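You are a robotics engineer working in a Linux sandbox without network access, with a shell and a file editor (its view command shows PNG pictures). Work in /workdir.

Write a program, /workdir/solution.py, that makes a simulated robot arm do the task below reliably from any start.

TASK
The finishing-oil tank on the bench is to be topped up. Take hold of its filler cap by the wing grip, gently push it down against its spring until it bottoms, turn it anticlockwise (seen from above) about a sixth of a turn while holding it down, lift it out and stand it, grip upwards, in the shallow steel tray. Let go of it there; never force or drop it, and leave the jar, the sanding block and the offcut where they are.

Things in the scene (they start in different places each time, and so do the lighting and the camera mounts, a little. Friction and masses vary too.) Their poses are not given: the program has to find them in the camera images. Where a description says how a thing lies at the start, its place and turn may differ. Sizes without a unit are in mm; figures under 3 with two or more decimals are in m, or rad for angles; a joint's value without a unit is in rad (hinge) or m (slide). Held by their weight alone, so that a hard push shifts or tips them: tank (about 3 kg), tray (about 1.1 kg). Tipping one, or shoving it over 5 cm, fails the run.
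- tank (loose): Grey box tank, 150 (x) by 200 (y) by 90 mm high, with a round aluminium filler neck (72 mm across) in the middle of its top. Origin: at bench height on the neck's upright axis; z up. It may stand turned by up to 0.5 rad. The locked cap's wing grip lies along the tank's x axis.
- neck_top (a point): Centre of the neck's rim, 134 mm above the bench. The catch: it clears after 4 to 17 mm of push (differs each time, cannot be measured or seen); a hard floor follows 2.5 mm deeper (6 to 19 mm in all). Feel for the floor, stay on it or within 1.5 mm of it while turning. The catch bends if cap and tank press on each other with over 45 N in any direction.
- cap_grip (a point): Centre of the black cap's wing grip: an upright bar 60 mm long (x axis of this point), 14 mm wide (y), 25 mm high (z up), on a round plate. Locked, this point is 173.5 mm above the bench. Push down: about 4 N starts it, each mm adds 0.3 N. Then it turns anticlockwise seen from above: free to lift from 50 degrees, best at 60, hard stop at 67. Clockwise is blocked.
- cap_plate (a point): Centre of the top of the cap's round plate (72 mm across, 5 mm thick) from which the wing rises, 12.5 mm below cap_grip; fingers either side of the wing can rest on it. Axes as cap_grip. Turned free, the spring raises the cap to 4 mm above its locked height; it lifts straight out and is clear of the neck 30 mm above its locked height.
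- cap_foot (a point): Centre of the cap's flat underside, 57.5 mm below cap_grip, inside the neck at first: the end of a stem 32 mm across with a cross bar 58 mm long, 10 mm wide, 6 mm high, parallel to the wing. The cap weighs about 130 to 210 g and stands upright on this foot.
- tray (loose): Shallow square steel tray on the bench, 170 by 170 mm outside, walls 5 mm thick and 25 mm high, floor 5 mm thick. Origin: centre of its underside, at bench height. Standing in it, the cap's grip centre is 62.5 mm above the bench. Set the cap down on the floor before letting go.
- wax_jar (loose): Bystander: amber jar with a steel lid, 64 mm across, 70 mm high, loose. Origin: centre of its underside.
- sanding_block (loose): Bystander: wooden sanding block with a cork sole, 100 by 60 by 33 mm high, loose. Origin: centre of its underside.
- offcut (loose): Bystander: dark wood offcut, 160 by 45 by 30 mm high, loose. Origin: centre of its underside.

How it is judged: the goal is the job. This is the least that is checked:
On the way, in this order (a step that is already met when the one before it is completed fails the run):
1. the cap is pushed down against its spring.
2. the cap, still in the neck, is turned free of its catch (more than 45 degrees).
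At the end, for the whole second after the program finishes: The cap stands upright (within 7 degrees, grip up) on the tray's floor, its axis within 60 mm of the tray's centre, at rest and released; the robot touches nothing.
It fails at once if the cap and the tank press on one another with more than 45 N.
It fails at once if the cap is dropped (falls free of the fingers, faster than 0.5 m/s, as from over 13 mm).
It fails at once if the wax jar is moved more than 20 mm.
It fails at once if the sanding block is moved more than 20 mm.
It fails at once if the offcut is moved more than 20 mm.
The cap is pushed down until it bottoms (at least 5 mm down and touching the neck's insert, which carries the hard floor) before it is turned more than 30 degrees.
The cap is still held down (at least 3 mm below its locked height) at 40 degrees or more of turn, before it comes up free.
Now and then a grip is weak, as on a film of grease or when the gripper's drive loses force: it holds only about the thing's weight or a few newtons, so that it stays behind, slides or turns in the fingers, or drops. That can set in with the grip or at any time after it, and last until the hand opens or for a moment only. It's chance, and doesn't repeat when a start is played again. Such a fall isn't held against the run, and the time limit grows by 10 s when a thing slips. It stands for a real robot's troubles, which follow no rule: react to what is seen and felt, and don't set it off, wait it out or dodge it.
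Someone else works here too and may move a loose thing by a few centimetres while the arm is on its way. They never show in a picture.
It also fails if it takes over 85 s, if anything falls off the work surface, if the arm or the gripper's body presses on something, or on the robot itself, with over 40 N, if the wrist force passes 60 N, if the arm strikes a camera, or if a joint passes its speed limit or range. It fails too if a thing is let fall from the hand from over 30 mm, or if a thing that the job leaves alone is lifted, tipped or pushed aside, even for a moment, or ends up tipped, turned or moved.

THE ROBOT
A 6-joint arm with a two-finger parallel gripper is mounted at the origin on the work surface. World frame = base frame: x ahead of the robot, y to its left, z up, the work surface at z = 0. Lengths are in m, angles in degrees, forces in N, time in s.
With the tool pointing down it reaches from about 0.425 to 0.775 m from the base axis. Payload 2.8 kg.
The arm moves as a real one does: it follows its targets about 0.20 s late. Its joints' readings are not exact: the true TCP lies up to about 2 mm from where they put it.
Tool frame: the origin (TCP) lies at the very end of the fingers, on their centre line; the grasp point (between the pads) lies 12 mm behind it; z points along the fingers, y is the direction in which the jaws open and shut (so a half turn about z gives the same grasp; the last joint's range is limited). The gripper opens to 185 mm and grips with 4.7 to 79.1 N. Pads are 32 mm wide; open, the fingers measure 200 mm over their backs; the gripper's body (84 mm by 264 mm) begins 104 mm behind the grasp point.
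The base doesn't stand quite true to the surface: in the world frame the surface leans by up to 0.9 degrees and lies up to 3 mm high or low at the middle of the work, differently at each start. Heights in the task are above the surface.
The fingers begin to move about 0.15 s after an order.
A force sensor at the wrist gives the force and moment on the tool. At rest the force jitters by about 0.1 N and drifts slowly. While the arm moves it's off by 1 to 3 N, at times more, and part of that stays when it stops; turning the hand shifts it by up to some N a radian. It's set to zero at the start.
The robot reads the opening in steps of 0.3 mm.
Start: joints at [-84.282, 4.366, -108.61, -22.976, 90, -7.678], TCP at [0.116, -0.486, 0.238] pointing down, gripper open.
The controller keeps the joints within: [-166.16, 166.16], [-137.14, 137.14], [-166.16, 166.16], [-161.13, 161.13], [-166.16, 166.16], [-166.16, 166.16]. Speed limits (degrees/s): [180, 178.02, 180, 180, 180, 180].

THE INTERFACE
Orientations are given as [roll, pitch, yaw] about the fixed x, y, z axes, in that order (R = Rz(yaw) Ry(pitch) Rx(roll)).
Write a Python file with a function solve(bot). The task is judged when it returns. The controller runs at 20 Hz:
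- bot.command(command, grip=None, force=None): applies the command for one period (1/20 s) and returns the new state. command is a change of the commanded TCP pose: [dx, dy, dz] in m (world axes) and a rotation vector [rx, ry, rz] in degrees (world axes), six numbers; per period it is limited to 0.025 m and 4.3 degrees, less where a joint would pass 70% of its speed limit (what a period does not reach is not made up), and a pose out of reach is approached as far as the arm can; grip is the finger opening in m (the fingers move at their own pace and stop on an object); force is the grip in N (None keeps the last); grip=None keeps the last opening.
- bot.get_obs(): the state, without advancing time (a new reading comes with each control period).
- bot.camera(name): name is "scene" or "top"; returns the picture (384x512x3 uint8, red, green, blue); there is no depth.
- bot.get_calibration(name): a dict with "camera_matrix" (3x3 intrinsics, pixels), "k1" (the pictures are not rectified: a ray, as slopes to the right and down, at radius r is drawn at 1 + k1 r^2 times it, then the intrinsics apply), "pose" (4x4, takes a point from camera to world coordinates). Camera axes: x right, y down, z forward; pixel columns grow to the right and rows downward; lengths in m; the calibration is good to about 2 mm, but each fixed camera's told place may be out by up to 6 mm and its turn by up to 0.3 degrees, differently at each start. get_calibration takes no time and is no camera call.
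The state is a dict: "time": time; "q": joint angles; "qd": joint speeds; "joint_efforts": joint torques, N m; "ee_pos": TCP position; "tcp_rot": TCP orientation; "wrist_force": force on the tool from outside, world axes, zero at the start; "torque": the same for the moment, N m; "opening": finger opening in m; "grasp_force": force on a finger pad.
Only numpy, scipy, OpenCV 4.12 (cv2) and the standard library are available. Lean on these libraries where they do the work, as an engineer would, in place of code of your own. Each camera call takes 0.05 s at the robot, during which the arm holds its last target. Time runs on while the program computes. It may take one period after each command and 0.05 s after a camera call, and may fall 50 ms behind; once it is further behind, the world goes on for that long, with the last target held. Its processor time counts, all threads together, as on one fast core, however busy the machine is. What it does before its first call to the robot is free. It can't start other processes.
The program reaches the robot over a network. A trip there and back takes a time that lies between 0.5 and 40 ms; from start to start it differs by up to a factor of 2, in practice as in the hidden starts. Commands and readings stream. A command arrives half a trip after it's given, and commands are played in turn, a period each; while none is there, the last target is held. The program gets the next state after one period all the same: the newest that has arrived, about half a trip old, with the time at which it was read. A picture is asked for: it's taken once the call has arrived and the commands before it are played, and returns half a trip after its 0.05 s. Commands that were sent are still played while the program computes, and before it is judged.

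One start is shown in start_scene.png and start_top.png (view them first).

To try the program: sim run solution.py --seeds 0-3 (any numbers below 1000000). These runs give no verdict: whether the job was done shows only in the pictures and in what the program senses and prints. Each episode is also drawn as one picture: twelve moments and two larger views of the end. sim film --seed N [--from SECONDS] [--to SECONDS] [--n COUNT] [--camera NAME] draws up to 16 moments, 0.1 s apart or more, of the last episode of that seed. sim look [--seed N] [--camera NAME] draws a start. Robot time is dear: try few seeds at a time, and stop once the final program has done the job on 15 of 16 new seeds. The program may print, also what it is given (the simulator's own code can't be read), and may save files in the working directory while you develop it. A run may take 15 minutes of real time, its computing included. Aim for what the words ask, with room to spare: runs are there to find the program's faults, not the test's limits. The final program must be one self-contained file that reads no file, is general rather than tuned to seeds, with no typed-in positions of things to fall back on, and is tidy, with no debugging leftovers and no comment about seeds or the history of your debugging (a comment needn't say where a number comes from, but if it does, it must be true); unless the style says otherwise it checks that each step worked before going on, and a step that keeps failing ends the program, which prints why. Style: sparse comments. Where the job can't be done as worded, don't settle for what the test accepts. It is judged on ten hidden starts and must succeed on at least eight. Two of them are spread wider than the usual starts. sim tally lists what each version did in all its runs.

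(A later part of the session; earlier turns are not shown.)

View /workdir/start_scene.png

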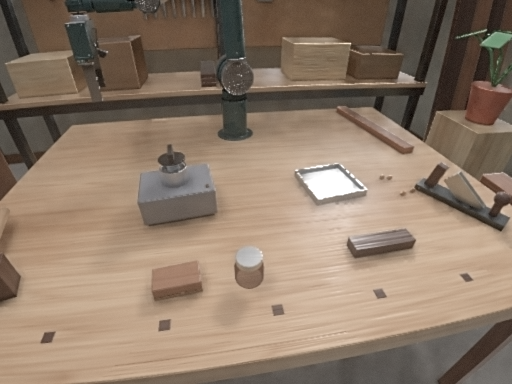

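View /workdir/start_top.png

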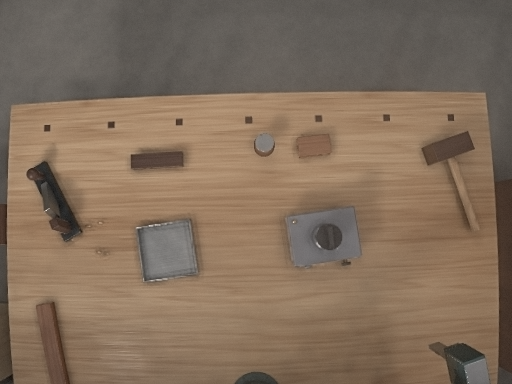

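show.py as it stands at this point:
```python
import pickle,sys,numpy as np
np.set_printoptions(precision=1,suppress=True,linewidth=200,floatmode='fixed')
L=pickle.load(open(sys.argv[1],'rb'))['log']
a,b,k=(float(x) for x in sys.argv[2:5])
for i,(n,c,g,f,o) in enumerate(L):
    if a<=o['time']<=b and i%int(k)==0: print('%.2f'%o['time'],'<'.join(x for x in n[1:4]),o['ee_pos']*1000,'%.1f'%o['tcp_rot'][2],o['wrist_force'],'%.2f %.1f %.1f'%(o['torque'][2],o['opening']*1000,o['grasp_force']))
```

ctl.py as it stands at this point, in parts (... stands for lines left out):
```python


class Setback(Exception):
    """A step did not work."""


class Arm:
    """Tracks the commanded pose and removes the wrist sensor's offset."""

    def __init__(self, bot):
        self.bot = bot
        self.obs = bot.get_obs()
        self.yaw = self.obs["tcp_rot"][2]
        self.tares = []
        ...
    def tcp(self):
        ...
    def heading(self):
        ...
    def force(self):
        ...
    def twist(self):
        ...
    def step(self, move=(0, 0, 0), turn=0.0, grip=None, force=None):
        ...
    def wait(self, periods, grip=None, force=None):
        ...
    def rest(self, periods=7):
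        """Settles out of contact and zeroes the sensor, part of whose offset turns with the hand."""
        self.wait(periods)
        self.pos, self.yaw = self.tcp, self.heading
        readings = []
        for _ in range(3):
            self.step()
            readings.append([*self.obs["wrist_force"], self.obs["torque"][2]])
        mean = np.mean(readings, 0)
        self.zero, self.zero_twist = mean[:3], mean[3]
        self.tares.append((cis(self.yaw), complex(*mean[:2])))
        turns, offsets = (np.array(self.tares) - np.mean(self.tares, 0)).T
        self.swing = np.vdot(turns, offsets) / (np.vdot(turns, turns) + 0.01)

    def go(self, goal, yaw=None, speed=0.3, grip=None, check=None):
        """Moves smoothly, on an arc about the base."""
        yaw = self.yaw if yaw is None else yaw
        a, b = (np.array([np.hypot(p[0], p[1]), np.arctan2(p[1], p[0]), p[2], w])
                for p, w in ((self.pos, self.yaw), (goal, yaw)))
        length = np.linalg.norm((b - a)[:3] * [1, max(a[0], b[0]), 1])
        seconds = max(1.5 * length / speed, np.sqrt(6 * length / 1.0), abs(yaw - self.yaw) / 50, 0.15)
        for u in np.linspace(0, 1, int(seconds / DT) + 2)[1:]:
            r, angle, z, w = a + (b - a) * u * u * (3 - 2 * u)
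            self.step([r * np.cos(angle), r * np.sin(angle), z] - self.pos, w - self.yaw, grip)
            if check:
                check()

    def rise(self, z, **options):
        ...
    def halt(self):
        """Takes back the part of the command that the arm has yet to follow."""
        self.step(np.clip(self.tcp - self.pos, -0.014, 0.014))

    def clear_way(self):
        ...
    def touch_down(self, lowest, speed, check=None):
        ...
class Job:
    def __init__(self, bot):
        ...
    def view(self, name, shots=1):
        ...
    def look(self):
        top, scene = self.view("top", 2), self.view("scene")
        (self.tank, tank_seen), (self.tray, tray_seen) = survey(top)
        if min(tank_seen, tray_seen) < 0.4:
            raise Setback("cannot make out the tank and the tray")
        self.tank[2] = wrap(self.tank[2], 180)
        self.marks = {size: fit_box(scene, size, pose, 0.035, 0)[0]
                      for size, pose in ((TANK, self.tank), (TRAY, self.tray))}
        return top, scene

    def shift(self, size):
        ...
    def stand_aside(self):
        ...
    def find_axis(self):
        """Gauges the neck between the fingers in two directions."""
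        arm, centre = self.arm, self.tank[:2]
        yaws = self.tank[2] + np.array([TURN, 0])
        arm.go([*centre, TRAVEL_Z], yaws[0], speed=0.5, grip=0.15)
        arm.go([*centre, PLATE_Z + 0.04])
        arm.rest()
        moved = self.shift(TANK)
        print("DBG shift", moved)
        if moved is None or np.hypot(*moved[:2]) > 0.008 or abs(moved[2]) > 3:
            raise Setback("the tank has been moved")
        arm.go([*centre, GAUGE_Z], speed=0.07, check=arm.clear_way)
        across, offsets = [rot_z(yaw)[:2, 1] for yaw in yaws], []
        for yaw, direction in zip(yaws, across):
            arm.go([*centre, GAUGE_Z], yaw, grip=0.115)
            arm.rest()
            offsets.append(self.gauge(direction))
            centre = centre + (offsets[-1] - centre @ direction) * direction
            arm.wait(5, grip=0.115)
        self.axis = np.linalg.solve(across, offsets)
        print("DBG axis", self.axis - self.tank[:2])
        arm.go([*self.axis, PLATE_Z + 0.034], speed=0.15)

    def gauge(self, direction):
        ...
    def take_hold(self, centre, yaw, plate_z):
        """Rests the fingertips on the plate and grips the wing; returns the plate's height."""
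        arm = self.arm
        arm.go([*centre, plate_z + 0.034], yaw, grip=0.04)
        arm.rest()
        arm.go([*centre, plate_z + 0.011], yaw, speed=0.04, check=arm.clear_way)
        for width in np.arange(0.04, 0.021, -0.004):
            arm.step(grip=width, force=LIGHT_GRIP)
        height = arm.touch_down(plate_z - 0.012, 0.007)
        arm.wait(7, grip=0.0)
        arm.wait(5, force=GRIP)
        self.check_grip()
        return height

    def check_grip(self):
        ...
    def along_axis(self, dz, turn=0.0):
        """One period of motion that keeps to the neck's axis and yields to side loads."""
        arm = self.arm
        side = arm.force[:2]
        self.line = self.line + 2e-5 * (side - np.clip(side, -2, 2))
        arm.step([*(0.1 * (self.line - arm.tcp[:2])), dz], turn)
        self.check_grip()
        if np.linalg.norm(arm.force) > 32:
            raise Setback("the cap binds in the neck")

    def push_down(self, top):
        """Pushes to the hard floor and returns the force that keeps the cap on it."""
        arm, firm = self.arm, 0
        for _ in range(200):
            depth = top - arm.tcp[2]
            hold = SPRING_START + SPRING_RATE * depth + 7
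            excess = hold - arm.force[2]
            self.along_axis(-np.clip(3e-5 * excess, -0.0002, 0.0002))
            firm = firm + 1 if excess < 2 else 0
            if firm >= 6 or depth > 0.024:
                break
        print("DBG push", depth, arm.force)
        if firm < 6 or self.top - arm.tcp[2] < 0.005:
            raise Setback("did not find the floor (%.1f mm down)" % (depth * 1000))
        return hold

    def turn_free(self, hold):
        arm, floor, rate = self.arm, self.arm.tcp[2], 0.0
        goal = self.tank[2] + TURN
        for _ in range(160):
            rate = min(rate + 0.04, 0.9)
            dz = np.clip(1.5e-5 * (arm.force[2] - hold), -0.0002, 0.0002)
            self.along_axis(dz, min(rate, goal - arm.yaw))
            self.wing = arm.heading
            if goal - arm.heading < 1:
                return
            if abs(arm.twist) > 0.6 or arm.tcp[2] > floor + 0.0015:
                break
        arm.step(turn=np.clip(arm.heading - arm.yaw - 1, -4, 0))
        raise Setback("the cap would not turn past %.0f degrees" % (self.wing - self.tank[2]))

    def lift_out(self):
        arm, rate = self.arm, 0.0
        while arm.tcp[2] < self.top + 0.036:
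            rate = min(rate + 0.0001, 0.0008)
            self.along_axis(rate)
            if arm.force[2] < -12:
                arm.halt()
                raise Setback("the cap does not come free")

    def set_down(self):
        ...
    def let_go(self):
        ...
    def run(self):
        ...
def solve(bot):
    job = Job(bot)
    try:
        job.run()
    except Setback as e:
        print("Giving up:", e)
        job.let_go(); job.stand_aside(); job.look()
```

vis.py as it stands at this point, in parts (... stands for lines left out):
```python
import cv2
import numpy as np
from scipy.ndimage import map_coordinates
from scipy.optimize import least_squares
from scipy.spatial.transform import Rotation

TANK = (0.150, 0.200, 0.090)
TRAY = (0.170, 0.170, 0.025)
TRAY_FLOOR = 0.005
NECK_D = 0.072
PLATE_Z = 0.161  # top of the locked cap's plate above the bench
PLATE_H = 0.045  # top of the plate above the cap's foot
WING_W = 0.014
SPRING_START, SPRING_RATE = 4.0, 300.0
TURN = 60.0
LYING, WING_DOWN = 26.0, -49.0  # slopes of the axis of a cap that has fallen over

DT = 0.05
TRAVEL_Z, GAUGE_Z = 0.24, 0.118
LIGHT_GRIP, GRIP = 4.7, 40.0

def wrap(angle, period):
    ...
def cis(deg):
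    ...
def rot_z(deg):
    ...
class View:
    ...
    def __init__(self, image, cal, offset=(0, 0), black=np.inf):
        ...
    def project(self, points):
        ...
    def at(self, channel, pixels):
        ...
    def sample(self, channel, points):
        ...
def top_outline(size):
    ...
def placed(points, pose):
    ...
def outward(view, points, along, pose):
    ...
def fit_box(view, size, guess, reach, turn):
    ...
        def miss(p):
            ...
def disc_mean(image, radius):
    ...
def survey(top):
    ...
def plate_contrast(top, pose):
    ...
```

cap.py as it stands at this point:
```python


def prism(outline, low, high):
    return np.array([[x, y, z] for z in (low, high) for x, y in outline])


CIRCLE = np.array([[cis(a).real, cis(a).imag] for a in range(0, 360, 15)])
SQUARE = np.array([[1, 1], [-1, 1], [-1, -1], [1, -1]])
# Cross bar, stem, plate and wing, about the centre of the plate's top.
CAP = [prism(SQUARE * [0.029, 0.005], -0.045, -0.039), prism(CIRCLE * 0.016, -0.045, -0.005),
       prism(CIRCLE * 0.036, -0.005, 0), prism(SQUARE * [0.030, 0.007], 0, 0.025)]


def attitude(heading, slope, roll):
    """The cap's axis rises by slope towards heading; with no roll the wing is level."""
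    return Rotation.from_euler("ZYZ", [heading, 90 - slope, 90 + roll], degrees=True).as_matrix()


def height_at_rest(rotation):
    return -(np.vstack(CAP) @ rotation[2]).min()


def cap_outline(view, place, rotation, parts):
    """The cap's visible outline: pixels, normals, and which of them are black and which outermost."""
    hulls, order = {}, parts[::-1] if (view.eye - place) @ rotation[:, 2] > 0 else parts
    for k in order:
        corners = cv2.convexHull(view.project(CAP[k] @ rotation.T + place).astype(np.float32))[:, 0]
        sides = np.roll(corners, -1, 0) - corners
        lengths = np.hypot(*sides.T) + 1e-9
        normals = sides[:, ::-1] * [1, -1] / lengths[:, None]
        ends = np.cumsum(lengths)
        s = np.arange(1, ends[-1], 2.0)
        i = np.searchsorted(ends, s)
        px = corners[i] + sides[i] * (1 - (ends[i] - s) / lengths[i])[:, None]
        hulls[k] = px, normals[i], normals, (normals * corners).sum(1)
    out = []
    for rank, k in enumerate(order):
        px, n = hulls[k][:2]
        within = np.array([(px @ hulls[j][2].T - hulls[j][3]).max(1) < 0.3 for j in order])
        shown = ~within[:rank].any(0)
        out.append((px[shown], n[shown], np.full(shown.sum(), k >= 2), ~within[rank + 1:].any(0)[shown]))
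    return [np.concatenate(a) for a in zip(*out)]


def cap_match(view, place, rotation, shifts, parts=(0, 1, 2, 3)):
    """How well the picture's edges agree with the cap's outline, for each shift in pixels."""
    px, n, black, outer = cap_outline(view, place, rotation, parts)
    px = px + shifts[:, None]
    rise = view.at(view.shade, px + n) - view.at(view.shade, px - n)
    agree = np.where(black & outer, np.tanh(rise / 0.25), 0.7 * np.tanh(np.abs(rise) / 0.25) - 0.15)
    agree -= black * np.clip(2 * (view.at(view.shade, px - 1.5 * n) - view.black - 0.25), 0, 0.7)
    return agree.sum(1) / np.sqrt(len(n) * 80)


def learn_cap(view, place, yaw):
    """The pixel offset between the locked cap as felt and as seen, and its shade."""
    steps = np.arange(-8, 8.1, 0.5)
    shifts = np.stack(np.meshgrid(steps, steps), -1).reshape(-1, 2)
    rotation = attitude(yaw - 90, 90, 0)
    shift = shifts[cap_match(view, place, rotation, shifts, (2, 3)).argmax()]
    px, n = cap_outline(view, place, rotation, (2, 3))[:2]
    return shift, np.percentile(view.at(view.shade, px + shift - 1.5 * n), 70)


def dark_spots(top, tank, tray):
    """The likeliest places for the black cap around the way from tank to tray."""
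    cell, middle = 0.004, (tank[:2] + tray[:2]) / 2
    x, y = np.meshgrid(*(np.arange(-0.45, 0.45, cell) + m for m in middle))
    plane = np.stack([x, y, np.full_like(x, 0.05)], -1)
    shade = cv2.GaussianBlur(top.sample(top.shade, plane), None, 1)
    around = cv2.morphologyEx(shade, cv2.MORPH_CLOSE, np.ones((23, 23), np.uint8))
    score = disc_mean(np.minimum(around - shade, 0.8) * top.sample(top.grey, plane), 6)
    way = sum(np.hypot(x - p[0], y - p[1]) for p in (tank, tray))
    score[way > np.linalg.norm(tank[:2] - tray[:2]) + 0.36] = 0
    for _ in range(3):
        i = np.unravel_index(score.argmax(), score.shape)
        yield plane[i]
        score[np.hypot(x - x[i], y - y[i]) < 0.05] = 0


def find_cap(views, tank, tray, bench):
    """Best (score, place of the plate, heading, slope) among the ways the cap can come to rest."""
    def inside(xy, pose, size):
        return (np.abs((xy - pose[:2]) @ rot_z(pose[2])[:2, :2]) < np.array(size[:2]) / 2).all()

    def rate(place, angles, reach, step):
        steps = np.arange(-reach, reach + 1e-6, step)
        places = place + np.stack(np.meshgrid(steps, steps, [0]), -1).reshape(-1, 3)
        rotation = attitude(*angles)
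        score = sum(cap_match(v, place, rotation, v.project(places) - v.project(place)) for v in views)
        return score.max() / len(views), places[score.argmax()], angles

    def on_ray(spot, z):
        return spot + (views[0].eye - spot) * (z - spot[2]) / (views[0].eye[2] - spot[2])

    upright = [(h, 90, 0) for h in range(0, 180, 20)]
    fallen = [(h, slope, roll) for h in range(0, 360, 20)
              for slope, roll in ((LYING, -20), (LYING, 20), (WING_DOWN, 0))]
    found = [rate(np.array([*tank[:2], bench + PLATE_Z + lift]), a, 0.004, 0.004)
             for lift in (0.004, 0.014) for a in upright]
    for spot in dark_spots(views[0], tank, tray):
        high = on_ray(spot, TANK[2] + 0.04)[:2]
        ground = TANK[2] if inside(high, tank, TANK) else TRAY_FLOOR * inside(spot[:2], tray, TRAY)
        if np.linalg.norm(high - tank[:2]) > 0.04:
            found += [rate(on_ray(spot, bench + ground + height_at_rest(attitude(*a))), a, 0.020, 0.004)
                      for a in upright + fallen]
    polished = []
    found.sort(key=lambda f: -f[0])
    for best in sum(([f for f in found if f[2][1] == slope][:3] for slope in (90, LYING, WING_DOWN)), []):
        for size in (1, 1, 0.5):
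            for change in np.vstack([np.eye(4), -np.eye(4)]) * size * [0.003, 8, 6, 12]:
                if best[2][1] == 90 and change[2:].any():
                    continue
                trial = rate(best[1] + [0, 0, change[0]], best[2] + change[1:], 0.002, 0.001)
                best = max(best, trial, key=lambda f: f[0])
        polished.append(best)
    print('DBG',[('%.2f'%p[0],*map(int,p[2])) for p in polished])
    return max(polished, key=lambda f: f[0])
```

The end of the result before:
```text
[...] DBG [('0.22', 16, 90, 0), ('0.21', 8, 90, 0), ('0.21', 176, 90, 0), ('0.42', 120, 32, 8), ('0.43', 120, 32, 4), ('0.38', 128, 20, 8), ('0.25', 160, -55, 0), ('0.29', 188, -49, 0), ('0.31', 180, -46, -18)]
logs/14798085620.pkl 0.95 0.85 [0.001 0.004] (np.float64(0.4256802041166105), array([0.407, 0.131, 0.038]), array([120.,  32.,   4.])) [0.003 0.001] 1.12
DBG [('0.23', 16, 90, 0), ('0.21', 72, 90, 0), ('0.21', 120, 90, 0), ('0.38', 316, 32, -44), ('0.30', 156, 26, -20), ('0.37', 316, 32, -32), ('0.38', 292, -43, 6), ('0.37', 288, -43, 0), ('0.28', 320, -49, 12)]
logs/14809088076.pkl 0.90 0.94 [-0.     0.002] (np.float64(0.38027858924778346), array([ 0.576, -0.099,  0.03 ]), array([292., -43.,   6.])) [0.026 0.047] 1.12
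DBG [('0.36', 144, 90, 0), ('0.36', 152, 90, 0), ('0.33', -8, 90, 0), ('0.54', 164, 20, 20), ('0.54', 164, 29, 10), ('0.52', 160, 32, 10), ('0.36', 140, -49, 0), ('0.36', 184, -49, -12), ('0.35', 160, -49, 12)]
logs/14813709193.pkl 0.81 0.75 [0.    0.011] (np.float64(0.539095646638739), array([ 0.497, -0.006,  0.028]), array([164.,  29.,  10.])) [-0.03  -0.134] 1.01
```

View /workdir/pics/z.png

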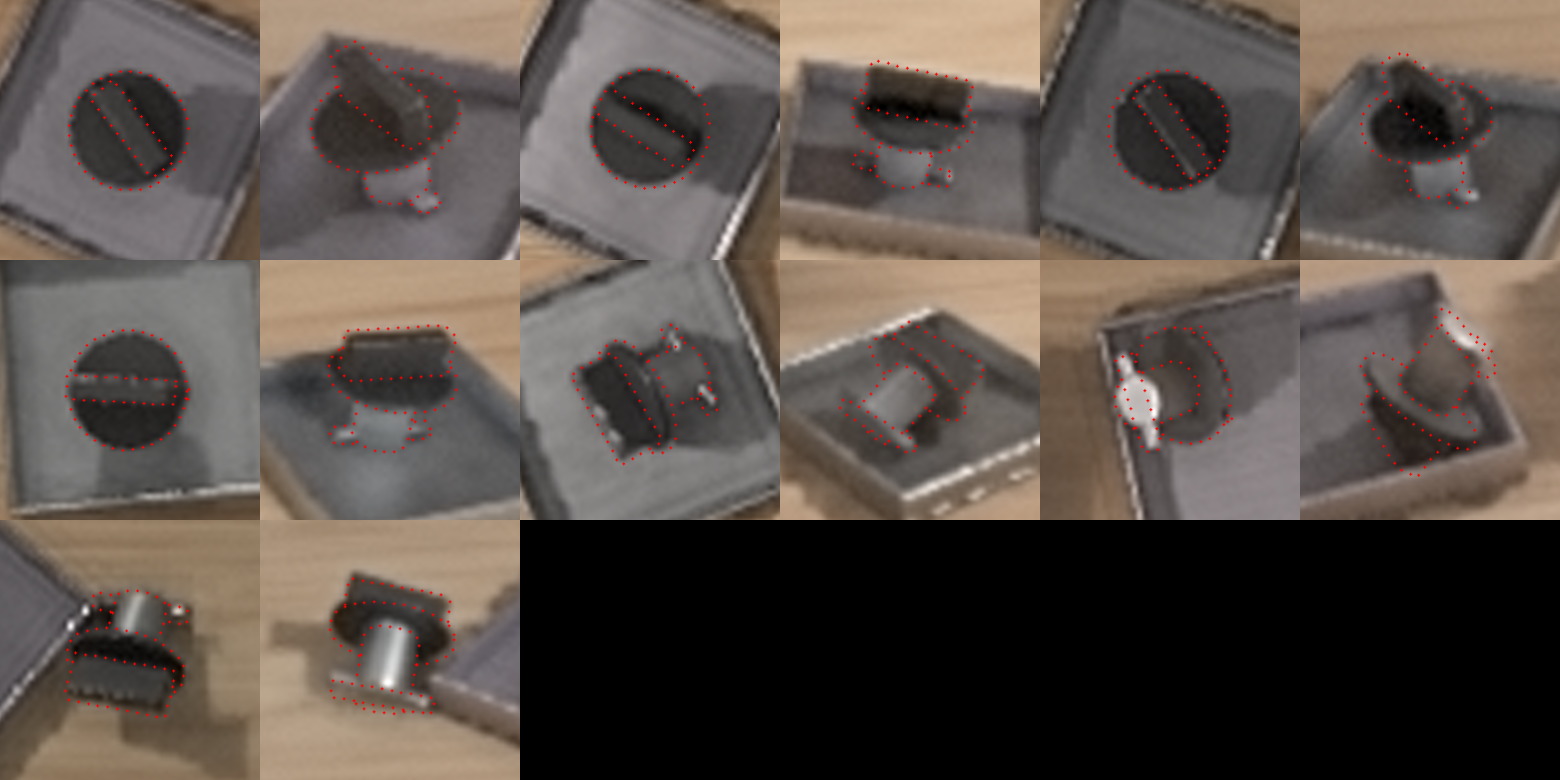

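```bash
cd /workdir; cat > ctl.py <<'E'


class Setback(Exception):
    """A step did not work."""


def hand(yaw, tilt):
    return Rotation.from_euler("xyz", [180, tilt, yaw], degrees=True)


def bearing(point):
    return np.degrees(np.arctan2(point[1], point[0]))


class Arm:
    """Tracks the commanded pose and removes the wrist sensor's offset."""

    def __init__(self, bot):
        self.bot = bot
        self.obs = bot.get_obs()
        self.pos, self.yaw, self.tilt = self.tcp, self.obs["tcp_rot"][2], 0.0
        self.tares = []
        self.rest(0)

    @property
    def tcp(self):
        return np.array(self.obs["ee_pos"])

    @property
    def heading(self):
        return self.yaw + wrap(self.obs["tcp_rot"][2] - self.yaw, 360)

    @property
    def force(self):
        shift = self.swing * (cis(self.heading) - self.tares[-1][0])
        return self.obs["wrist_force"] - self.zero[:3] - [shift.real, shift.imag, 0]

    @property
    def twist(self):
        return self.obs["torque"][2] - self.zero[3]

    def step(self, move=(0, 0, 0), turn=0.0, lean=0.0, grip=None, force=None):
        change = hand(self.yaw + turn, self.tilt + lean) * hand(self.yaw, self.tilt).inv()
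        self.obs = self.bot.command([*move, *change.as_rotvec(degrees=True)], grip, force)
        self.pos, self.yaw, self.tilt = self.pos + move, self.yaw + turn, self.tilt + lean

    def wait(self, periods, grip=None, force=None):
        for _ in range(periods):
            self.step(grip=grip, force=force)

    def rest(self, periods=7):
        """Settles out of contact and zeroes the sensor, part of whose offset turns with the hand."""
        self.wait(periods)
        readings = []
        for _ in range(3):
            self.step()
            readings.append([*self.obs["wrist_force"], self.obs["torque"][2]])
        self.pos, self.yaw, self.zero = self.tcp, self.heading, np.mean(readings, 0)
        self.tares.append((cis(self.yaw), complex(*self.zero[:2])))
        turns, offsets = (np.array(self.tares) - np.mean(self.tares, 0)).T
        self.swing = np.vdot(turns, offsets) / (np.vdot(turns, turns) + 0.01)

    def go(self, goal, yaw=None, tilt=None, speed=0.3, grip=None, check=None):
        """Moves smoothly, on an arc about the base."""
        yaw = self.yaw if yaw is None else yaw
        tilt = self.tilt if tilt is None else tilt
        a, b = (np.array([np.hypot(p[0], p[1]), np.arctan2(p[1], p[0]), p[2], *angles])
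                for p, *angles in ((self.pos, self.yaw, self.tilt), (goal, yaw, tilt)))
        length = np.linalg.norm((b - a)[:3] * [1, max(a[0], b[0]), 1])
        seconds = max(1.5 * length / speed, np.sqrt(6 * length), np.hypot(*(b - a)[3:] / [52, 35]), 0.15)
        for u in np.linspace(0, 1, int(seconds / DT) + 2)[1:]:
            r, angle, z, w, t = a + (b - a) * u * u * (3 - 2 * u)
            self.step([r * np.cos(angle), r * np.sin(angle), z] - self.pos, w - self.yaw, t - self.tilt, grip)
            if check:
                check()

    def rise(self, z, **options):
        self.go([*self.pos[:2], max(z, self.pos[2])], **options)

    def halt(self):
        """Takes back the part of the command that the arm has yet to follow."""
        for share in (0.5, 1):
            self.step(np.clip(share * (self.tcp - self.pos), -0.014, 0.014))

    def clear_way(self):
        if self.force[2] > 6:
            self.halt()
            raise Setback("the hand met something on the way down")

    def feel_down(self, lowest, speed, check=None):
        """Lowers until something bears the hand; returns the height of the contact, if any."""
        while self.pos[2] > lowest:
            self.step([0, 0, -speed * DT])
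            if check:
                check()
            if self.force[2] > 2.7:
                height = self.tcp[2]
                self.step([0, 0, 0.15 * speed])
                self.wait(5)
                if self.force[2] > 1.3:
                    return height
        return None

    def unload(self):
        """Eases off until the hand hardly presses."""
        for _ in range(90):
            if self.force[2] < 3.2:
                break
            self.step([0, 0, 0.0003])


class Job:
    def __init__(self, bot):
        self.bot, self.arm = bot, Arm(bot)
        self.lessons = {}  # per camera: pixel offset and the cap's shade
        self.tank = self.tray = self.axis = self.top = None
        self.turned = 0.0

    def shoot(self, name):
        return np.mean([self.bot.camera(name) for _ in range(2)], 0)

    def view(self, name, image=None):
        image = self.shoot(name) if image is None else image
        return View(image, self.bot.get_calibration(name), *self.lessons.get(name, ()))

    def look(self, images=None):
        """Finds the tank and the tray from above and notes where the scene camera has them."""
        self.images = images or {name: self.shoot(name) for name in ("top", "scene")}
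        top, scene = self.views = [self.view(*item) for item in self.images.items()]
        if self.tank is None:
            fits = survey(top)
        else:
            fits = fit_box(top, TANK, self.tank, 0.077, 25), fit_box(top, TRAY, self.tray, 0.077, 25)
        if min(seen for _, seen in fits) < 0.35:
            raise Setback("cannot make out the tank and the tray")
        self.tank, self.tray = (pose for pose, _ in fits)
        self.marks = {size: fit_box(scene, size, pose, 0.035, 0)[0]
                      for size, pose in ((TANK, self.tank), (TRAY, self.tray))}

    def shift(self, size):
        """How far the tank or the tray has moved since the last look, if the scene camera can tell."""
        scene, mark = self.view("scene"), self.marks[size]
        same, other = fit_box(scene, size, mark, 0, 0), fit_box(scene, size, mark, 0.077, 20)
        pose, seen = other if other[1] > same[1] + 0.1 else same
        print("DBG shift", size, pose - mark, same[1], other[1])
        return pose - mark if seen > 0.3 else np.zeros(3)

    def tank_moved(self):
        moved = self.shift(TANK)
        return np.hypot(*moved[:2]) > 0.008 or abs(moved[2]) > 3

    def stand_aside(self):
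        arm = self.arm
        if self.tank is None:
            return
        arm.rise(TRAVEL_Z)
        busy = bearing(self.tank), bearing(self.tray)
        angle = min(min(busy) - 40, max(busy) + 40, key=lambda a: abs(a - bearing(arm.pos)))
        arm.go(rot_z(angle) @ [0.48, 0, TRAVEL_Z], np.clip(arm.yaw, angle - 110, angle + 110), 0, speed=0.45)
        arm.wait(3)

    def find_axis(self):
        """Gauges the neck between the fingers in two directions; the cap is too loose to gauge."""
        arm, centre = self.arm, self.tank[:2]
        yaws = self.tank[2] + np.array([TURN, 0])
        arm.go([*centre, TRAVEL_Z], yaws[0], speed=0.45, grip=0.15, force_free=None) if False else None
        arm.go([*centre, TRAVEL_Z], yaws[0], speed=0.45, grip=0.15)
        arm.go([*centre, PLATE_Z + 0.04])
        arm.rest()
        if self.tank_moved():
            raise Setback("the tank has been moved")
        arm.go([*centre, GAUGE_Z], speed=0.07, check=arm.clear_way)
        if self.tank_moved():
            raise Setback("the tank has been moved")
        across, offsets = [rot_z(yaw)[:2, 1] for yaw in yaws], []
        for yaw, direction in zip(yaws, across):
            arm.go([*centre, GAUGE_Z], yaw, grip=0.115)
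            arm.rest()
            offsets.append(self.gauge(direction))
            centre = centre + (offsets[-1] - centre @ direction) * direction
        self.axis = np.linalg.solve(across, offsets)
        print("DBG axis", self.axis - self.tank[:2])
        arm.go([*self.axis, PLATE_Z + 0.036], speed=0.15)

    def gauge(self, direction):
        """Closes lightly until a finger stops on the neck; returns the axis's place along direction."""
        arm = self.arm
        width = arm.obs["opening"]
        while arm.obs["grasp_force"] < 2 and width > NECK_D - 0.02:
            width -= 0.002
            arm.step(grip=width, force=LIGHT_GRIP)
        arm.wait(4)
        gap, push = arm.obs["opening"] - NECK_D, arm.force[:2] @ direction
        place = arm.tcp[:2] @ direction + np.sign(push) * (gap / 2 + PAD_GIVE)
        arm.wait(5, grip=0.115)
        if gap < -0.003 or (gap > 0.002 and abs(push) < 2):
            raise Setback("the fingers did not find the neck")
        return place

    def take_hold(self, centre, yaw, plate_z):
        """Rests the fingertips on the plate and grips the wing; returns the plate's height."""
        arm = self.arm
        if np.linalg.norm(arm.pos[:2] - centre) > 0.02:
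            arm.go([*centre, TRAVEL_Z], yaw, 0, speed=0.45, grip=0.07)
        arm.go([*centre, plate_z + 0.038], yaw, grip=0.07)
        arm.rest()
        arm.go([*centre, plate_z + 0.011], yaw, speed=0.04, check=arm.clear_way)
        for width in np.arange(0.066, 0.021, -0.004):
            arm.step(grip=width, force=LIGHT_GRIP)
        height = arm.feel_down(plate_z - 0.016, 0.007)
        if height is None:
            raise Setback("the fingertips did not find the cap's plate")
        arm.wait(7, grip=0.0)
        skew = np.degrees((arm.obs["opening"] - WING_W) / PAD_W)
        if 3 < skew < 25 and abs(arm.twist) > 0.07:
            arm.go(arm.pos, arm.yaw + np.sign(arm.twist) * skew)
            arm.wait(5)
        self.grip(WING_W)
        return height

    def grip(self, width):
        self.width = width
        self.arm.wait(5, force=GRIP)
        self.check_firm()

    def check_held(self):
        if self.arm.obs["opening"] < self.width - 0.005:
            raise Setback("the cap has slipped out of the fingers")

    def check_firm(self):
        self.check_held()
        opening, force = self.arm.obs["opening"], self.arm.obs["grasp_force"]
        if opening > self.width + 0.003 or force < GRIP / 2:
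            raise Setback("no firm hold on the cap (%.1f mm, %.0f N)" % (opening * 1000, force))

    def along_axis(self, dz, turn=0.0):
        """One period of motion that keeps to the neck's axis and yields to side loads."""
        arm = self.arm
        side = arm.force[:2]
        self.line = self.line + 2e-5 * (side - np.clip(side, -2, 2))
        arm.step([*(0.1 * (self.line - arm.tcp[:2])), dz], turn)
        self.check_firm()
        if np.linalg.norm(arm.force) > 32:
            arm.halt()
            raise Setback("the cap binds in the neck")

    def push_down(self):
        """Pushes to the hard floor and returns the force that keeps the cap on it."""
        arm, firm, depth = self.arm, 0, 0.0
        for _ in range(240):
            depth = self.top - arm.tcp[2]
            hold = SPRING_START + SPRING_RATE * depth + 6.5
            short = hold - arm.force[2]
            self.along_axis(-np.clip(3e-5 * short, -0.0002, 0.0002))
            firm = firm + 1 if short < 2 else 0
            if firm >= 6 or depth > 0.024:
                break
        print("DBG push", depth, arm.force)
        if firm < 6 or depth < 0.005:
            raise Setback("did not feel the floor (%.1f mm down)" % (depth * 1000))
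        return hold

    def turn_free(self, hold):
        arm, floor, rate = self.arm, self.arm.tcp[2], 0.0
        for _ in range(160):
            rate = min(rate + 0.04, 0.9)
            dz = np.clip(1.5e-5 * (arm.force[2] - hold), -0.0002, 0.0002)
            self.along_axis(dz, min(rate, self.tank[2] + TURN - arm.yaw))
            self.turned = arm.heading - self.tank[2]
            if self.turned > TURN - 1:
                return
            if abs(arm.twist) > 0.6 or arm.tcp[2] > floor + 0.0015:
                break
        arm.step(turn=np.clip(arm.heading - arm.yaw - 1, -4, 0))
        if self.turned < FREE:
            raise Setback("the cap would not turn past %.0f degrees" % self.turned)

    def lift_out(self):
        arm, rate = self.arm, 0.0
        while arm.tcp[2] < self.top + 0.034:
            rate = min(rate + 0.0001, 0.0008)
            self.along_axis(rate)
            if arm.force[2] < -12:
                arm.halt()
                self.turned = min(self.turned, FREE - 1)
                raise Setback("the cap does not come free")
        arm.wait(5)
        scene, slides = self.view("scene"), np.arange(-0.002, 0.03, 0.002)
        shifts = scene.project(arm.tcp - slides[:, None] * [0, 0, 1]) - scene.project(arm.tcp)
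        match = cap_match(scene, arm.tcp, attitude(arm.heading - 90, 90, 0), shifts, (1, 2))
        print("DBG slide", match.round(2), arm.force)
        if slides[match.argmax()] > 0.007 and match.max() > match[:3].max() + 0.1:
            raise Setback("the cap is sliding in the fingers")

    def extract(self):
        """Takes the cap from the neck, unlocking it first unless that is done."""
        if self.axis is None:
            self.look()
            self.find_axis()
        plate_z = PLATE_Z if self.top is None else self.top + 0.004 * (self.turned >= FREE)
        height = self.take_hold(self.axis, self.tank[2] + self.turned, plate_z)
        if self.top is None:
            self.top = height
            place = np.array([*self.axis, height])
            self.lessons = {name: learn_cap(view, place, self.tank[2])
                            for name, view in zip(self.images, self.views)}
            self.look(self.images)
        self.line = self.axis
        if self.turned < FREE:
            self.turn_free(self.push_down())
        self.lift_out()

    def pick_up(self, place, heading, slope, roll):
        """Grips a cap that has fallen; returns the hand's yaw and tilt and its height for setting down."""
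        arm = self.arm
        if slope == 90:
            self.take_hold(place[:2], bearing(place) + wrap(heading + 90 - bearing(place), 180), place[2])
            return None, 0, PLATE_H
        cap = attitude(heading, slope, roll)
        yaw = bearing(place) + wrap(heading - bearing(place), 180)
        sign = np.sign(cis(heading - yaw).real)
        tilt = 25 if np.linalg.norm(place[:2] - self.tank[:2]) > 0.2 else 0
        before = hand(yaw, sign * tilt).as_matrix()
        goal = place - 0.0025 * cap[:, 2] + before @ [-0.005 * sign * (tilt > 0), 0, 0.008]
        arm.go([*goal[:2], TRAVEL_Z], yaw, sign * tilt, speed=0.45, grip=0.105)
        arm.go(goal + [0, 0, 0.07])
        arm.rest()
        arm.go(goal + [0, 0, 0.012], speed=0.06, check=arm.clear_way)
        if arm.feel_down(goal[2], 0.012) is not None:
            arm.rise(arm.pos[2] + 0.002)
        for width in np.arange(0.102, 0.058, -0.003):
            arm.step(grip=width, force=LIGHT_GRIP)
        arm.wait(4, grip=0.0)
        self.grip(PLATE_D)
        # The hand leans away from the tank; a cap on its wing is first turned onto its side.
        final = sign * max(tilt - ((90 if slope > 0 else LYING) - slope), -52)
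        away = np.sign(bearing(self.tray) - bearing(self.tank))
        points = (np.vstack(CAP) @ cap.T + place - arm.tcp) @ before
        return bearing(self.tray) - 90 * away * sign, final, -hand(0, final).apply(points)[:, 2].min()

    def deliver(self, yaw=None, tilt=0, hang=PLATE_H):
        arm, held = self.arm, self.check_held
        stand = self.top - PLATE_Z + TRAY_FLOOR + hang
        arm.rise(self.top + 0.06, speed=0.2, check=held)
        arm.go([*self.tray[:2], arm.pos[2]], yaw, tilt, check=held)
        for z in (stand + 0.07, stand + 0.033):
            arm.go([*arm.pos[:2], z], speed=0.15, check=held)
            centre = (self.tray + self.shift(TRAY))[:2]
            if np.linalg.norm(centre - arm.pos[:2]) > 0.008:
                arm.go([*centre, z], speed=0.15, check=held)
        arm.rest(4)
        height = arm.feel_down(stand - 0.018, 0.012, check=held)
        print("DBG down", height and height - stand, arm.force)
        if height is None:
            raise Setback("did not feel the tray's floor")

    def let_go(self):
        """Opens the hand, first letting something bear the cap if it is still held."""
        arm = self.arm
        holding = arm.obs["grasp_force"] > 0 and arm.obs["opening"] > 0.005
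        if holding and arm.force[2] < 1.3:
            arm.feel_down(arm.pos[2] - 0.045, 0.012)
        arm.unload()
        arm.wait(8, grip=min(arm.obs["opening"] + 0.035, 0.15), force=LIGHT_GRIP)
        arm.rise(arm.pos[2] + 0.04, speed=0.1)

    def inspect(self):
        """Where the cap is now, as (place, heading, slope, roll)."""
        self.stand_aside()
        self.look()
        score, place, angles = find_cap(self.views, self.tank, self.tray, self.top - PLATE_Z)
        print("DBG cap", score, place, angles, place[:2] - self.tray[:2])
        if score < 0.25:
            raise Setback("cannot see the cap")
        return (place, *angles)

    def attempt(self):
        """Carries on from the present state; true once the cap is seen standing in the tray."""
        place = None
        if self.turned >= FREE:
            place, *angles = self.inspect()
            if angles[1] == 90 and np.linalg.norm(place[:2] - self.tray[:2]) < 0.045:
                return True
        elif self.axis is not None and self.tank_moved():
            self.axis = None
        if self.axis is None and self.tank is not None:
            self.stand_aside()
        try:
            if place is None or np.linalg.norm(place[:2] - self.tank[:2]) < 0.02:
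                self.extract()
                self.deliver()
            else:
                self.deliver(*self.pick_up(place, *angles))
        finally:
            self.let_go()
        return False


def solve(bot):
    job, trouble = Job(bot), "the cap does not stay upright in the tray"
    for _ in range(7):
        try:
            if job.attempt():
                print("The cap stands in the tray.")
                return
        except Setback as setback:
            trouble = setback
            print("%.1f s: %s" % (bot.get_obs()["time"], setback))
    print("Giving up:", trouble)
E
sed -i '/force_free=None/d' ctl.py
sed -i 's/^NECK_D = 0.072/NECK_D = PLATE_D = 0.072/; s/^TURN = 60.0/TURN, FREE = 60.0, 54.0\nPAD_W, PAD_GIVE = 0.032, 0.0005/' vis.py
sed -i 's/    return max(polished, key=lambda f: f\[0\])/    return max(polished, key=lambda f: f[0] + 0.03 * (f[2][1] == 90))/' cap.py
cat vis.py cap.py ctl.py harness.py > dev.py; sim run dev.py --seeds 8-13
```

```text
seed 8: ran (43.56 s, 1.2 s of it while the program computed)
  peaks (forces smoothed over 0.04 s; joint_speed as a share of its limit): {'wrist_N': 18.83, 'joint_speed': 0.4}; upsets: ['tray was moved 16 mm at 31.6 s']
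  printed:
    DBG shift (0.15, 0.2, 0.09) [-0.0001 -0.0006  0.21  ] 0.7407407407407407 0.7407407407407407
    DBG shift (0.15, 0.2, 0.09) [ 0.0004 -0.0007  0.0668] 0.7129629629629629 0.7129629629629629
    DBG axis [0.     0.0008]
    DBG push 0.008448701415262355 [-3.1959 -0.7774 15.6524]
    DBG slide [ 0.35  0.38  0.35  0.18  0.03 -0.07 -0.15 -0.18 -0.19 -0.25 -0.3  -0.32 -0.31 -0.33 -0.25 -0.25] [ 0.0409 -0.2197 -1.0121]
    DBG shift (0.17, 0.17, 0.025) [0.0099 0.0129 0.0903] 0.9444444444444444 0.9537037037037037
    DBG shift (0.17, 0.17, 0.025) [0.0101 0.0132 0.6846] 0.8981481481481481 0.8796296296296297
    DBG down 0.00035311311412696 [-2.0909  1.2792 14.8652]
    DBG [('0.56', 160, 90, 0), ('0.54', 8, 90, 0), ('0.53', 8, 90, 0), ('0.35', 28, 32, -20), ('0.35', -8, 29, 20), ('0.38', 0, 38, -8), ('0.38', 188, -52, 0), ('0.37', 280, -49, 12), ('0.39', 208, -49, -18)]
    DBG cap 0.5559897501614846 [ 0.4625 -0.2022  0.0538] [160.  90.   0.] [0.001  0.0005]
    The cap stands in the tray.
    log /workdir/logs/15244390886.pkl
seed 9: ran (62.76 s, 1.64 s of it while the program computed)
  peaks (forces smoothed over 0.04 s; joint_speed as a share of its limit): {'wrist_N': 23.9, 'joint_speed': 0.4}; upsets: ['tray was moved 22 mm at 50.4 s']
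  printed:
    DBG shift (0.15, 0.2, 0.09) [-0.003  -0.001  -0.1597] 0.6388888888888888 0.6388888888888888
    DBG shift (0.15, 0.2, 0.09) [-0.008  -0.0025  0.3824] 0.6296296296296297 0.6296296296296297
    7.8 s: the tank has been moved
    DBG shift (0.15, 0.2, 0.09) [-0.0049 -0.0012  0.1068] 0.6574074074074074 0.6574074074074074
    DBG shift (0.15, 0.2, 0.09) [-0.0086 -0.0024  0.4729] 0.6388888888888888 0.6388888888888888
    16.1 s: the tank has been moved
    DBG shift (0.15, 0.2, 0.09) [-0.005  -0.0015  0.7019] 0.6666666666666666 0.6666666666666666
    DBG shift (0.15, 0.2, 0.09) [-0.0059 -0.0017  0.9612] 0.6388888888888888 0.6388888888888888
    DBG axis [-0.0074 -0.0058]
    DBG push 0.01673462874849721 [-3.0793  1.6601 17.603 ]
    DBG slide [ 0.38  0.38  0.29  0.11  0.03 -0.   -0.04 -0.11 -0.17 -0.22 -0.27 -0.26 -0.25 -0.25 -0.2  -0.23] [ 0.1357  0.0157 -1.9695]
    DBG shift (0.17, 0.17, 0.025) [-0.0173 -0.0101 -0.1281] 0.7222222222222222 0.7222222222222222
    DBG shift (0.17, 0.17, 0.025) [-0.0174 -0.0106 -0.0548] 0.75 0.7592592592592593
    DBG down -0.0028886602702837202 [-2.2919 -0.4146 11.3243]
    DBG [('0.54', 160, 90, 0), ('0.53', 8, 90, 0), ('0.54', 156, 90, 0), ('0.40', 164, 41, 8), ('0.34', 332, 35, 8), ('0.33', 340, 32, -8), ('0.39', 144, -49, 0), ('0.37', 100, -49, 12), ('0.38', 160, -49, 0)]
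    DBG cap 0.5442356062417938 [0.5258 0.205  0.0522] [156.  90.   0.] [ 0.0011 -0.0011]
    The cap stands in the tray.
    log /workdir/logs/15282612593.pkl
seed 10: ran (52.74 s, 1.39 s of it while the program computed)
  peaks (forces smoothed over 0.04 s; joint_speed as a share of its limit): {'wrist_N': 22.25, 'joint_speed': 0.4}
  printed:
    DBG shift (0.15, 0.2, 0.09) [0.0003 0.0003 0.0413] 0.7314814814814815 0.7314814814814815
    DBG shift (0.15, 0.2, 0.09) [ 0.001  -0.0001  0.4333] 0.7777777777777778 0.7777777777777778
    DBG axis [ 0.0004 -0.0026]
    20.1 s: no firm hold on the cap (14.0 mm, 12 N)
    DBG shift (0.15, 0.2, 0.09) [-0.0001  0.0002 -0.2888] 0.7962962962962963 0.7962962962962963
    DBG push 0.015828863547385663 [-2.2878 -1.6203 16.4899]
    DBG slide [ 0.47  0.38  0.14  0.07  0.01 -0.03 -0.03 -0.03 -0.03 -0.05 -0.12 -0.18 -0.18 -0.18 -0.22 -0.28] [ 0.0112  0.3035 -1.4813]
    DBG shift (0.17, 0.17, 0.025) [ 0.0002 -0.     -0.0952] 0.9537037037037037 0.9537037037037037
    DBG shift (0.17, 0.17, 0.025) [ 0.0006  0.     -0.253 ] 0.9351851851851852 0.9351851851851852
    DBG down -2.9364489201121058e-05 [-1.3266  1.0967 10.5776]
    DBG [('0.51', 132, 90, 0), ('0.50', 128, 90, 0), ('0.47', 140, 90, 0), ('0.33', 8, 32, -8), ('0.33', 32, 41, -2), ('0.33', 8, 32, -8), ('0.35', 252, -61, -6), ('0.34', 204, -49, -24), ('0.34', 264, -55, -24)]
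    DBG cap 0.5104610149148658 [ 0.4217 -0.2914  0.0522] [132.  90.   0.] [-0.0048  0.0011]
    The cap stands in the tray.
    log /workdir/logs/15254188795.pkl
seed 11: ran (45.34 s, 1.39 s of it while the program computed)
  peaks (forces smoothed over 0.04 s; joint_speed as a share of its limit): {'wrist_N': 19.96, 'joint_speed': 0.4}
  printed:
    DBG shift (0.15, 0.2, 0.09) [ 0.0004 -0.0003 -0.057 ] 0.8240740740740741 0.8240740740740741
    DBG shift (0.15, 0.2, 0.09) [0.0016 0.     0.4411] 0.8148148148148148 0.8055555555555556
    DBG axis [0.0066 0.0021]
    DBG push 0.009506611743632737 [-2.6609 -0.9713 15.3513]
    DBG slide [ 0.39  0.41  0.41  0.28  0.13  0.09  0.01 -0.13 -0.14 -0.19 -0.22 -0.23 -0.28 -0.27 -0.25 -0.24] [-0.2186 -0.1336 -1.5586]
    DBG shift (0.17, 0.17, 0.025) [ 0.0006 -0.0001  0.3836] 0.7777777777777778 0.7777777777777778
    DBG shift (0.17, 0.17, 0.025) [0.0014 0.0013 0.3037] 0.7777777777777778 0.7777777777777778
    DBG down 0.003527915172119582 [-1.4641  0.92    9.1727]
    DBG [('0.60', 116, 90, 0), ('0.60', 116, 90, 0), ('0.59', 124, 90, 0), ('0.35', 180, 26, -20), ('0.37', 192, 32, -20), ('0.32', 140, 35, -20), ('0.43', 304, -58, -6), ('0.42', 180, -49, 12), ('0.39', 272, -43, 0)]
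    DBG cap 0.6028471545360734 [ 0.5719 -0.1975  0.0493] [116.  90.   0.] [0.0002 0.0014]
    The cap stands in the tray.
    log /workdir/logs/15244252705.pkl
seed 12: ran (83.25 s, 1.49 s of it while the program computed)
  peaks (forces smoothed over 0.04 s; joint_speed as a share of its limit): {'wrist_N': 18.57, 'joint_speed': 0.4}
  printed:
    DBG shift (0.15, 0.2, 0.09) [ 0.005  -0.0007  1.6133] 0.5277777777777778 0.5462962962962963
    DBG shift (0.15, 0.2, 0.09) [ 0.0089 -0.0014  4.3458] 0.5555555555555556 0.5277777777777778
    7.1 s: the tank has been moved
    DBG shift (0.15, 0.2, 0.09) [ 0.0059 -0.0006  3.1114] 0.5555555555555556 0.5092592592592593
    13.5 s: the tank has been moved
    DBG shift (0.15, 0.2, 0.09) [ 0.0137 -0.0006  3.8987] 0.4074074074074074 0.5277777777777778
    19.3 s: the tank has been moved
    DBG shift (0.15, 0.2, 0.09) [ 0.0037 -0.0008 -0.8441] 0.49074074074074076 0.4351851851851852
    DBG shift (0.15, 0.2, 0.09) [ 0.0165 -0.0022  6.0154] 0.39814814814814814 0.5370370370370371
    26.9 s: the tank has been moved
    DBG shift (0.15, 0.2, 0.09) [ 0.0033 -0.0016  0.2734] 0.4166666666666667 0.4166666666666667
    DBG shift (0.15, 0.2, 0.09) [ 0.0134 -0.0019  3.7464] 0.5092592592592593 0.3888888888888889
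    35.3 s: the tank has been moved
    DBG shift (0.15, 0.2, 0.09) [-0.0045  0.0009 -1.437 ] 0.4537037037037037 0.4537037037037037
    DBG shift (0.15, 0.2, 0.09) [ 0.0713 -0.0119  2.7831] 0.5092592592592593 0.6481481481481481
    43.6 s: the tank has been moved
    DBG shift (0.15, 0.2, 0.09) [ 0.0038 -0.0005 -0.3036] 0.4722222222222222 0.46296296296296297
    DBG shift (0.15, 0.2, 0.09) [ 0.0025 -0.0005 -0.201 ] 0.37037037037037035 0.37962962962962965
    DBG axis [-0.0026 -0.0077]
    DBG push 0.009219946261023015 [-3.4816  1.5707 15.2619]
    DBG slide [ 0.37  0.36  0.31  0.12 -0.   -0.06 -0.09 -0.1  -0.11 -0.12 -0.13 -0.15 -0.16 -0.22 -0.27 -0.36] [-0.0283  0.0189 -1.8952]
    DBG shift (0.17, 0.17, 0.025) [-0.0001 -0.0002 -0.0004] 0.8518518518518519 0.8518518518518519
    DBG shift (0.17, 0.17, 0.025) [ 0.0003  0.0001 -0.4302] 0.8333333333333334 0.8333333333333334
    DBG down -0.0005068472415985584 [-2.1261 -0.2543 10.6118]
    Giving up: the tank has been moved
    log /workdir/logs/15371123912.pkl
seed 13: ran (43.63 s, 1.16 s of it while the program computed)
  peaks (forces smoothed over 0.04 s; joint_speed as a share of its limit): {'wrist_N': 20.7, 'joint_speed': 0.4}; upsets: ['tray was moved 32 mm at 30.2 s']
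  printed:
    DBG shift (0.15, 0.2, 0.09) [ 0.0005  0.0002 -0.0273] 0.8333333333333334 0.8333333333333334
    DBG shift (0.15, 0.2, 0.09) [0.0006 0.0001 0.6598] 0.8333333333333334 0.8333333333333334
    DBG axis [-0.0037 -0.0047]
    DBG push 0.01165592933977816 [-2.6365  0.799  15.9562]
    DBG slide [ 0.33  0.34  0.26  0.12  0.05 -0.02 -0.08 -0.11 -0.12 -0.15 -0.18 -0.22 -0.23 -0.27 -0.29 -0.34] [ 0.0396 -0.4245 -2.0931]
    DBG shift (0.17, 0.17, 0.025) [-0.014  -0.0244 -1.7632] 0.8055555555555556 0.7222222222222222
    DBG shift (0.17, 0.17, 0.025) [-0.0157 -0.0219 -0.1969] 0.7407407407407407 0.6296296296296297
    DBG down 0.00023952489911949204 [-1.3959 -0.2223 10.7636]
    DBG [('0.55', 136, 90, 0), ('0.56', 128, 90, 0), ('0.56', 140, 90, 0), ('0.38', 312, 32, 14), ('0.40', 160, 41, -2), ('0.37', 316, 32, 20), ('0.40', 164, -55, 12), ('0.41', 152, -58, -6), ('0.37', 128, -49, 0)]
    DBG cap 0.5554166171460634 [0.5706 0.1687 0.0528] [140.  90.   0.] [0.0014 0.0018]
    The cap stands in the tray.
    log /workdir/logs/15312703071.pkl
seed 8 drawn, picture: /workdir/pics/film_29_8.png
seed 9 drawn, picture: /workdir/pics/film_29_9.png
seed 10 drawn, picture: /workdir/pics/film_29_10.png
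seed 11 drawn, picture: /workdir/pics/film_29_11.png
seed 12 drawn, picture: /workdir/pics/film_29_12.png
seed 13 drawn, picture: /workdir/pics/film_29_13.png
6 run
```

```bash
cd /workdir; cat >> cap.py <<'E'


def displacement(before, after, size, pose):
    """How far a box has slid between two pictures, by colour, which shadows hardly change."""
    u = np.linspace(-0.7, 0.7, 36)
    points = placed(np.stack(np.meshgrid(u, u, [1]), -1).reshape(-1, 3) * size, pose)
    was = before.sample(before.warmth, points)
    best = np.zeros(3)
    for step, count in ((0.01, 8), (0.003, 3), (0.001, 2)):
        steps = step * np.arange(-count, count + 1)
        shifts = best + np.stack(np.meshgrid(steps, steps, [0]), -1).reshape(-1, 3)
        change = np.abs(after.sample(after.warmth, points + shifts[:, None]) - was) / before.wood
        best = shifts[np.clip(change, 0.1, 0.6).mean(1).argmin()]
    return best[:2]
E
cat > t3.py <<'E'
import pickle,sys,time
exec(open('vis.py').read()+open('cap.py').read())
np.set_printoptions(precision=0,suppress=True,linewidth=200)
for f in sys.argv[1:]:
    d=pickle.load(open(f,'rb'));P=d['pics']
    tops=[p[2] for p in P if p[1]=='top']; sc=[p for p in P if p[1]=='scene']
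    T=View(tops[0],d['cal']['top']);S=View(sc[0][2],d['cal']['scene'])
    (tank,a),(tray,b)=survey(T); t=time.process_time()
    vs=[View(p[2],d['cal']['scene']) for p in sc[1::2]]
    print(f,'tank',*[displacement(S,v,TANK,tank)*1000 for v in vs],'\n      tray',*[displacement(S,v,TRAY,tray)*1000 for v in vs],'| top',(fit_box(View(tops[-1],d['cal']['top']),TRAY,tray,.07,10)[0]-tray)[:2]*1000,'%.2f'%((time.process_time()-t)/len(vs)/2))
E
python3 t3.py logs/*.pkl; python3 show.py logs/15254188795.pkl 18.5 23 3
```

```text
logs/14694217713.pkl tank [0. 1.] [-1. -1.] 
      tray [0. 0.] [1. 0.] | top [-0. -0.] 0.11
logs/14696282244.pkl tank [0. 0.] [ 1. -1.] 
      tray [-1.  0.] [-13.  23.] | top [-14.  22.] 0.10
logs/14699725194.pkl tank [0. 0.] [ 1. -1.] 
      tray [0. 1.] [16. -8.] | top [16. -9.] 0.09
logs/14700837509.pkl tank [2. 0.] [2. 0.] 
      tray [-1.  0.] [2. 0.] | top [ 0. -0.] 0.10
logs/14798085620.pkl tank [0. 0.] 
      tray [0. 1.] | top [ 0. -0.] 0.11
logs/14809088076.pkl tank [-1.  1.] 
      tray [-1.  0.] | top [1. 0.] 0.11
logs/14813709193.pkl tank [2. 1.] 
      tray [0. 0.] | top [1. 0.] 0.11
logs/15244252705.pkl tank [0. 0.] [1. 1.] [2. 0.] [-1. -1.] [ 1. -1.] [ 1. -1.] [ 2. -2.] 
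      tray [0. 0.] [0. 0.] [0. 0.] [ 0. -1.] [1. 0.] [1. 0.] [1. 0.] | top [-0. -0.] 0.09
logs/15244390886.pkl tank [ 0. -1.] [-2.  0.] [ 4. -1.] [-2. -1.] [-1. -2.] [-1. -2.] [ 0. -2.] 
      tray [0. 0.] [0. 0.] [0. 2.] [-1.  0.] [ 8. 14.] [ 9. 14.] [ 9. 13.] | top [ 9. 13.] 0.09
logs/15254188795.pkl tank [-1.  0.] [0. 1.] [1. 1.] [-1.  0.] [-2.  0.] [-2. -1.] [-2. -1.] [-1. -1.] 
      tray [-1.  0.] [0. 0.] [2. 0.] [-1.  0.] [0. 0.] [-2.  0.] [2. 0.] [2. 0.] | top [0. 0.] 0.09
logs/15282612593.pkl tank [-1. -1.] [-1.  0.] [4. 0.] [1. 0.] [-1.  0.] [4. 0.] [1. 0.] [-1.  0.] [4. 0.] [-1. -1.] [-3. -2.] [-3. -2.] [ 0. -1.] 
      tray [-1.  0.] [ 0. -1.] [0. 0.] [ 0. -1.] [-1.  0.] [0. 0.] [ 1. -1.] [-1.  0.] [0. 0.] [ 0. -1.] [-19. -10.] [-20.  -9.] [-19. -11.] | top [-19. -11.] 0.08
logs/15312703071.pkl tank [-1.  0.] [0. 0.] [4. 0.] [0. 0.] [-2. -1.] [-3. -1.] [-3.  0.] 
      tray [-1.  0.] [-2.  0.] [-1.  0.] [-1.  0.] [-17. -27.] [-18. -26.] [-16. -28.] | top [-17. -27.] 0.09
logs/15371123912.pkl tank [1. 0.] [2. 1.] [3. 1.] [0. 0.] [1. 1.] [0. 1.] [1. 1.] [-1.  0.] [2. 1.] [3. 0.] [-1.  0.] [2. 1.] [3. 0.] [-1.  0.] [1. 1.] [3. 1.] [0. 1.] [1. 1.] [3. 1.] [1. 0.] [2. 0.] [ 2. -2.] 
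      tray [-1.  0.] [0. 0.] [0. 0.] [-1.  0.] [0. 0.] [-1.  0.] [0. 0.] [-1.  0.] [0. 0.] [0. 0.] [ 0. -1.] [0. 0.] [0. 0.] [-1.  0.] [0. 0.] [0. 0.] [-1.  0.] [0. 0.] [0. 0.] [ 0. -1.] [ 1. -1.] [ 1. -1.] | top [-0. -0.] 0.09
18.57 unload<let_go<attempt [600.3  56.0 162.2] -20.1 [ 1.1 -1.7  4.1] 0.05 14.0 10.3
18.73 unload<let_go<attempt [599.3  56.0 161.5] -20.1 [ 1.3 -1.6  4.0] 0.06 14.0 10.3
18.88 unload<let_go<attempt [598.4  56.1 160.8] -20.1 [ 1.6 -1.5  3.9] 0.05 13.7 40.5
19.02 unload<let_go<attempt [598.6  56.0 162.5] -20.1 [-0.5 -1.4  3.7] 0.07 13.7 40.5
19.18 wait<let_go<attempt [598.4  56.0 163.3] -20.1 [ 4.2 -2.8 -8.0] 0.06 14.0 4.7
19.32 wait<let_go<attempt [599.5  56.2 165.5] -20.1 [ 0.4 -1.4  0.0] 0.05 24.3 0.0
19.48 wait<let_go<attempt [600.2  56.4 167.0] -20.1 [ 0.4 -1.6 -0.0] 0.06 46.2 0.0
19.62 go<rise<let_go [600.2  56.5 167.0] -20.1 [ 0.4 -1.7 -0.5] 0.05 48.7 0.0
19.77 go<rise<let_go [599.9  56.5 170.7] -20.1 [ 0.3 -1.3 -0.7] 0.05 48.7 0.0
19.93 go<rise<let_go [600.3  56.5 181.3] -20.1 [ 0.3 -2.1 -0.4] 0.06 48.7 0.0
20.07 go<rise<let_go [600.8  56.5 194.3] -20.1 [ 0.4 -1.6 -0.5] 0.06 48.7 0.0
20.40 go<take_hold<extract [600.4  56.5 206.2] -20.1 [ 0.3 -1.6 -0.1] 0.06 48.7 0.0
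20.55 wait<rest<take_hold [600.4  56.5 206.2] -20.1 [ 0.3 -1.5 -0.3] 0.06 59.0 0.0
20.70 wait<rest<take_hold [601.9  56.4 206.7] -20.1 [ 0.7 -1.8  0.1] 0.06 69.6 0.0
20.85 wait<rest<take_hold [600.9  56.5 203.5] -20.1 [ 0.5 -1.8 -0.4] 0.06 69.9 0.0
21.00 rest<take_hold<extract [600.7  56.5 202.3] -20.1 [ 0.4 -1.7 -0.0] 0.06 69.9 0.0
21.15 go<take_hold<extract [600.6  56.5 201.9] -20.1 [ 0.4 -1.6 -0.2] 0.06 69.9 0.0
21.30 go<take_hold<extract [600.7  56.5 200.7] -20.1 [ 0.4 -1.6  0.1] 0.05 69.9 0.0
21.45 go<take_hold<extract [600.6  56.5 197.5] -20.0 [ 0.6 -1.3 -0.1] 0.08 69.9 0.0
21.60 go<take_hold<extract [600.4  56.5 192.7] -20.0 [ 0.3 -1.4 -0.1] 0.05 69.9 0.0
21.75 go<take_hold<extract [600.4  56.5 187.3] -20.0 [ 0.5 -1.4 -0.6] 0.04 69.9 0.0
21.90 go<take_hold<extract [600.2  56.5 181.8] -20.0 [ 0.4 -2.0 -0.0] 0.07 69.9 0.0
22.05 go<take_hold<extract [600.2  56.5 177.3] -19.9 [ 0.3 -1.9 -0.2] 0.05 69.9 0.0
22.20 take_hold<extract<attempt [600.1  56.6 174.5] -19.9 [ 0.4 -1.7 -0.4] 0.06 69.9 0.0
22.35 take_hold<extract<attempt [600.3  56.4 173.8] -20.0 [ 0.4 -1.6  0.1] 0.05 64.6 0.0
22.50 take_hold<extract<attempt [600.4  56.1 173.7] -20.0 [ 0.4 -1.6 -0.1] 0.06 53.0 0.0
22.65 take_hold<extract<attempt [600.3  56.1 173.6] -20.0 [ 0.5 -1.6  0.0] 0.05 40.9 0.0
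22.80 feel_down<take_hold<extract [600.3  56.0 173.6] -20.0 [ 0.5 -1.6 -0.1] 0.06 29.0 0.0
22.95 feel_down<take_hold<extract [600.4  56.0 173.1] -20.0 [ 0.4 -1.5  0.2] 0.05 22.5 0.0
```

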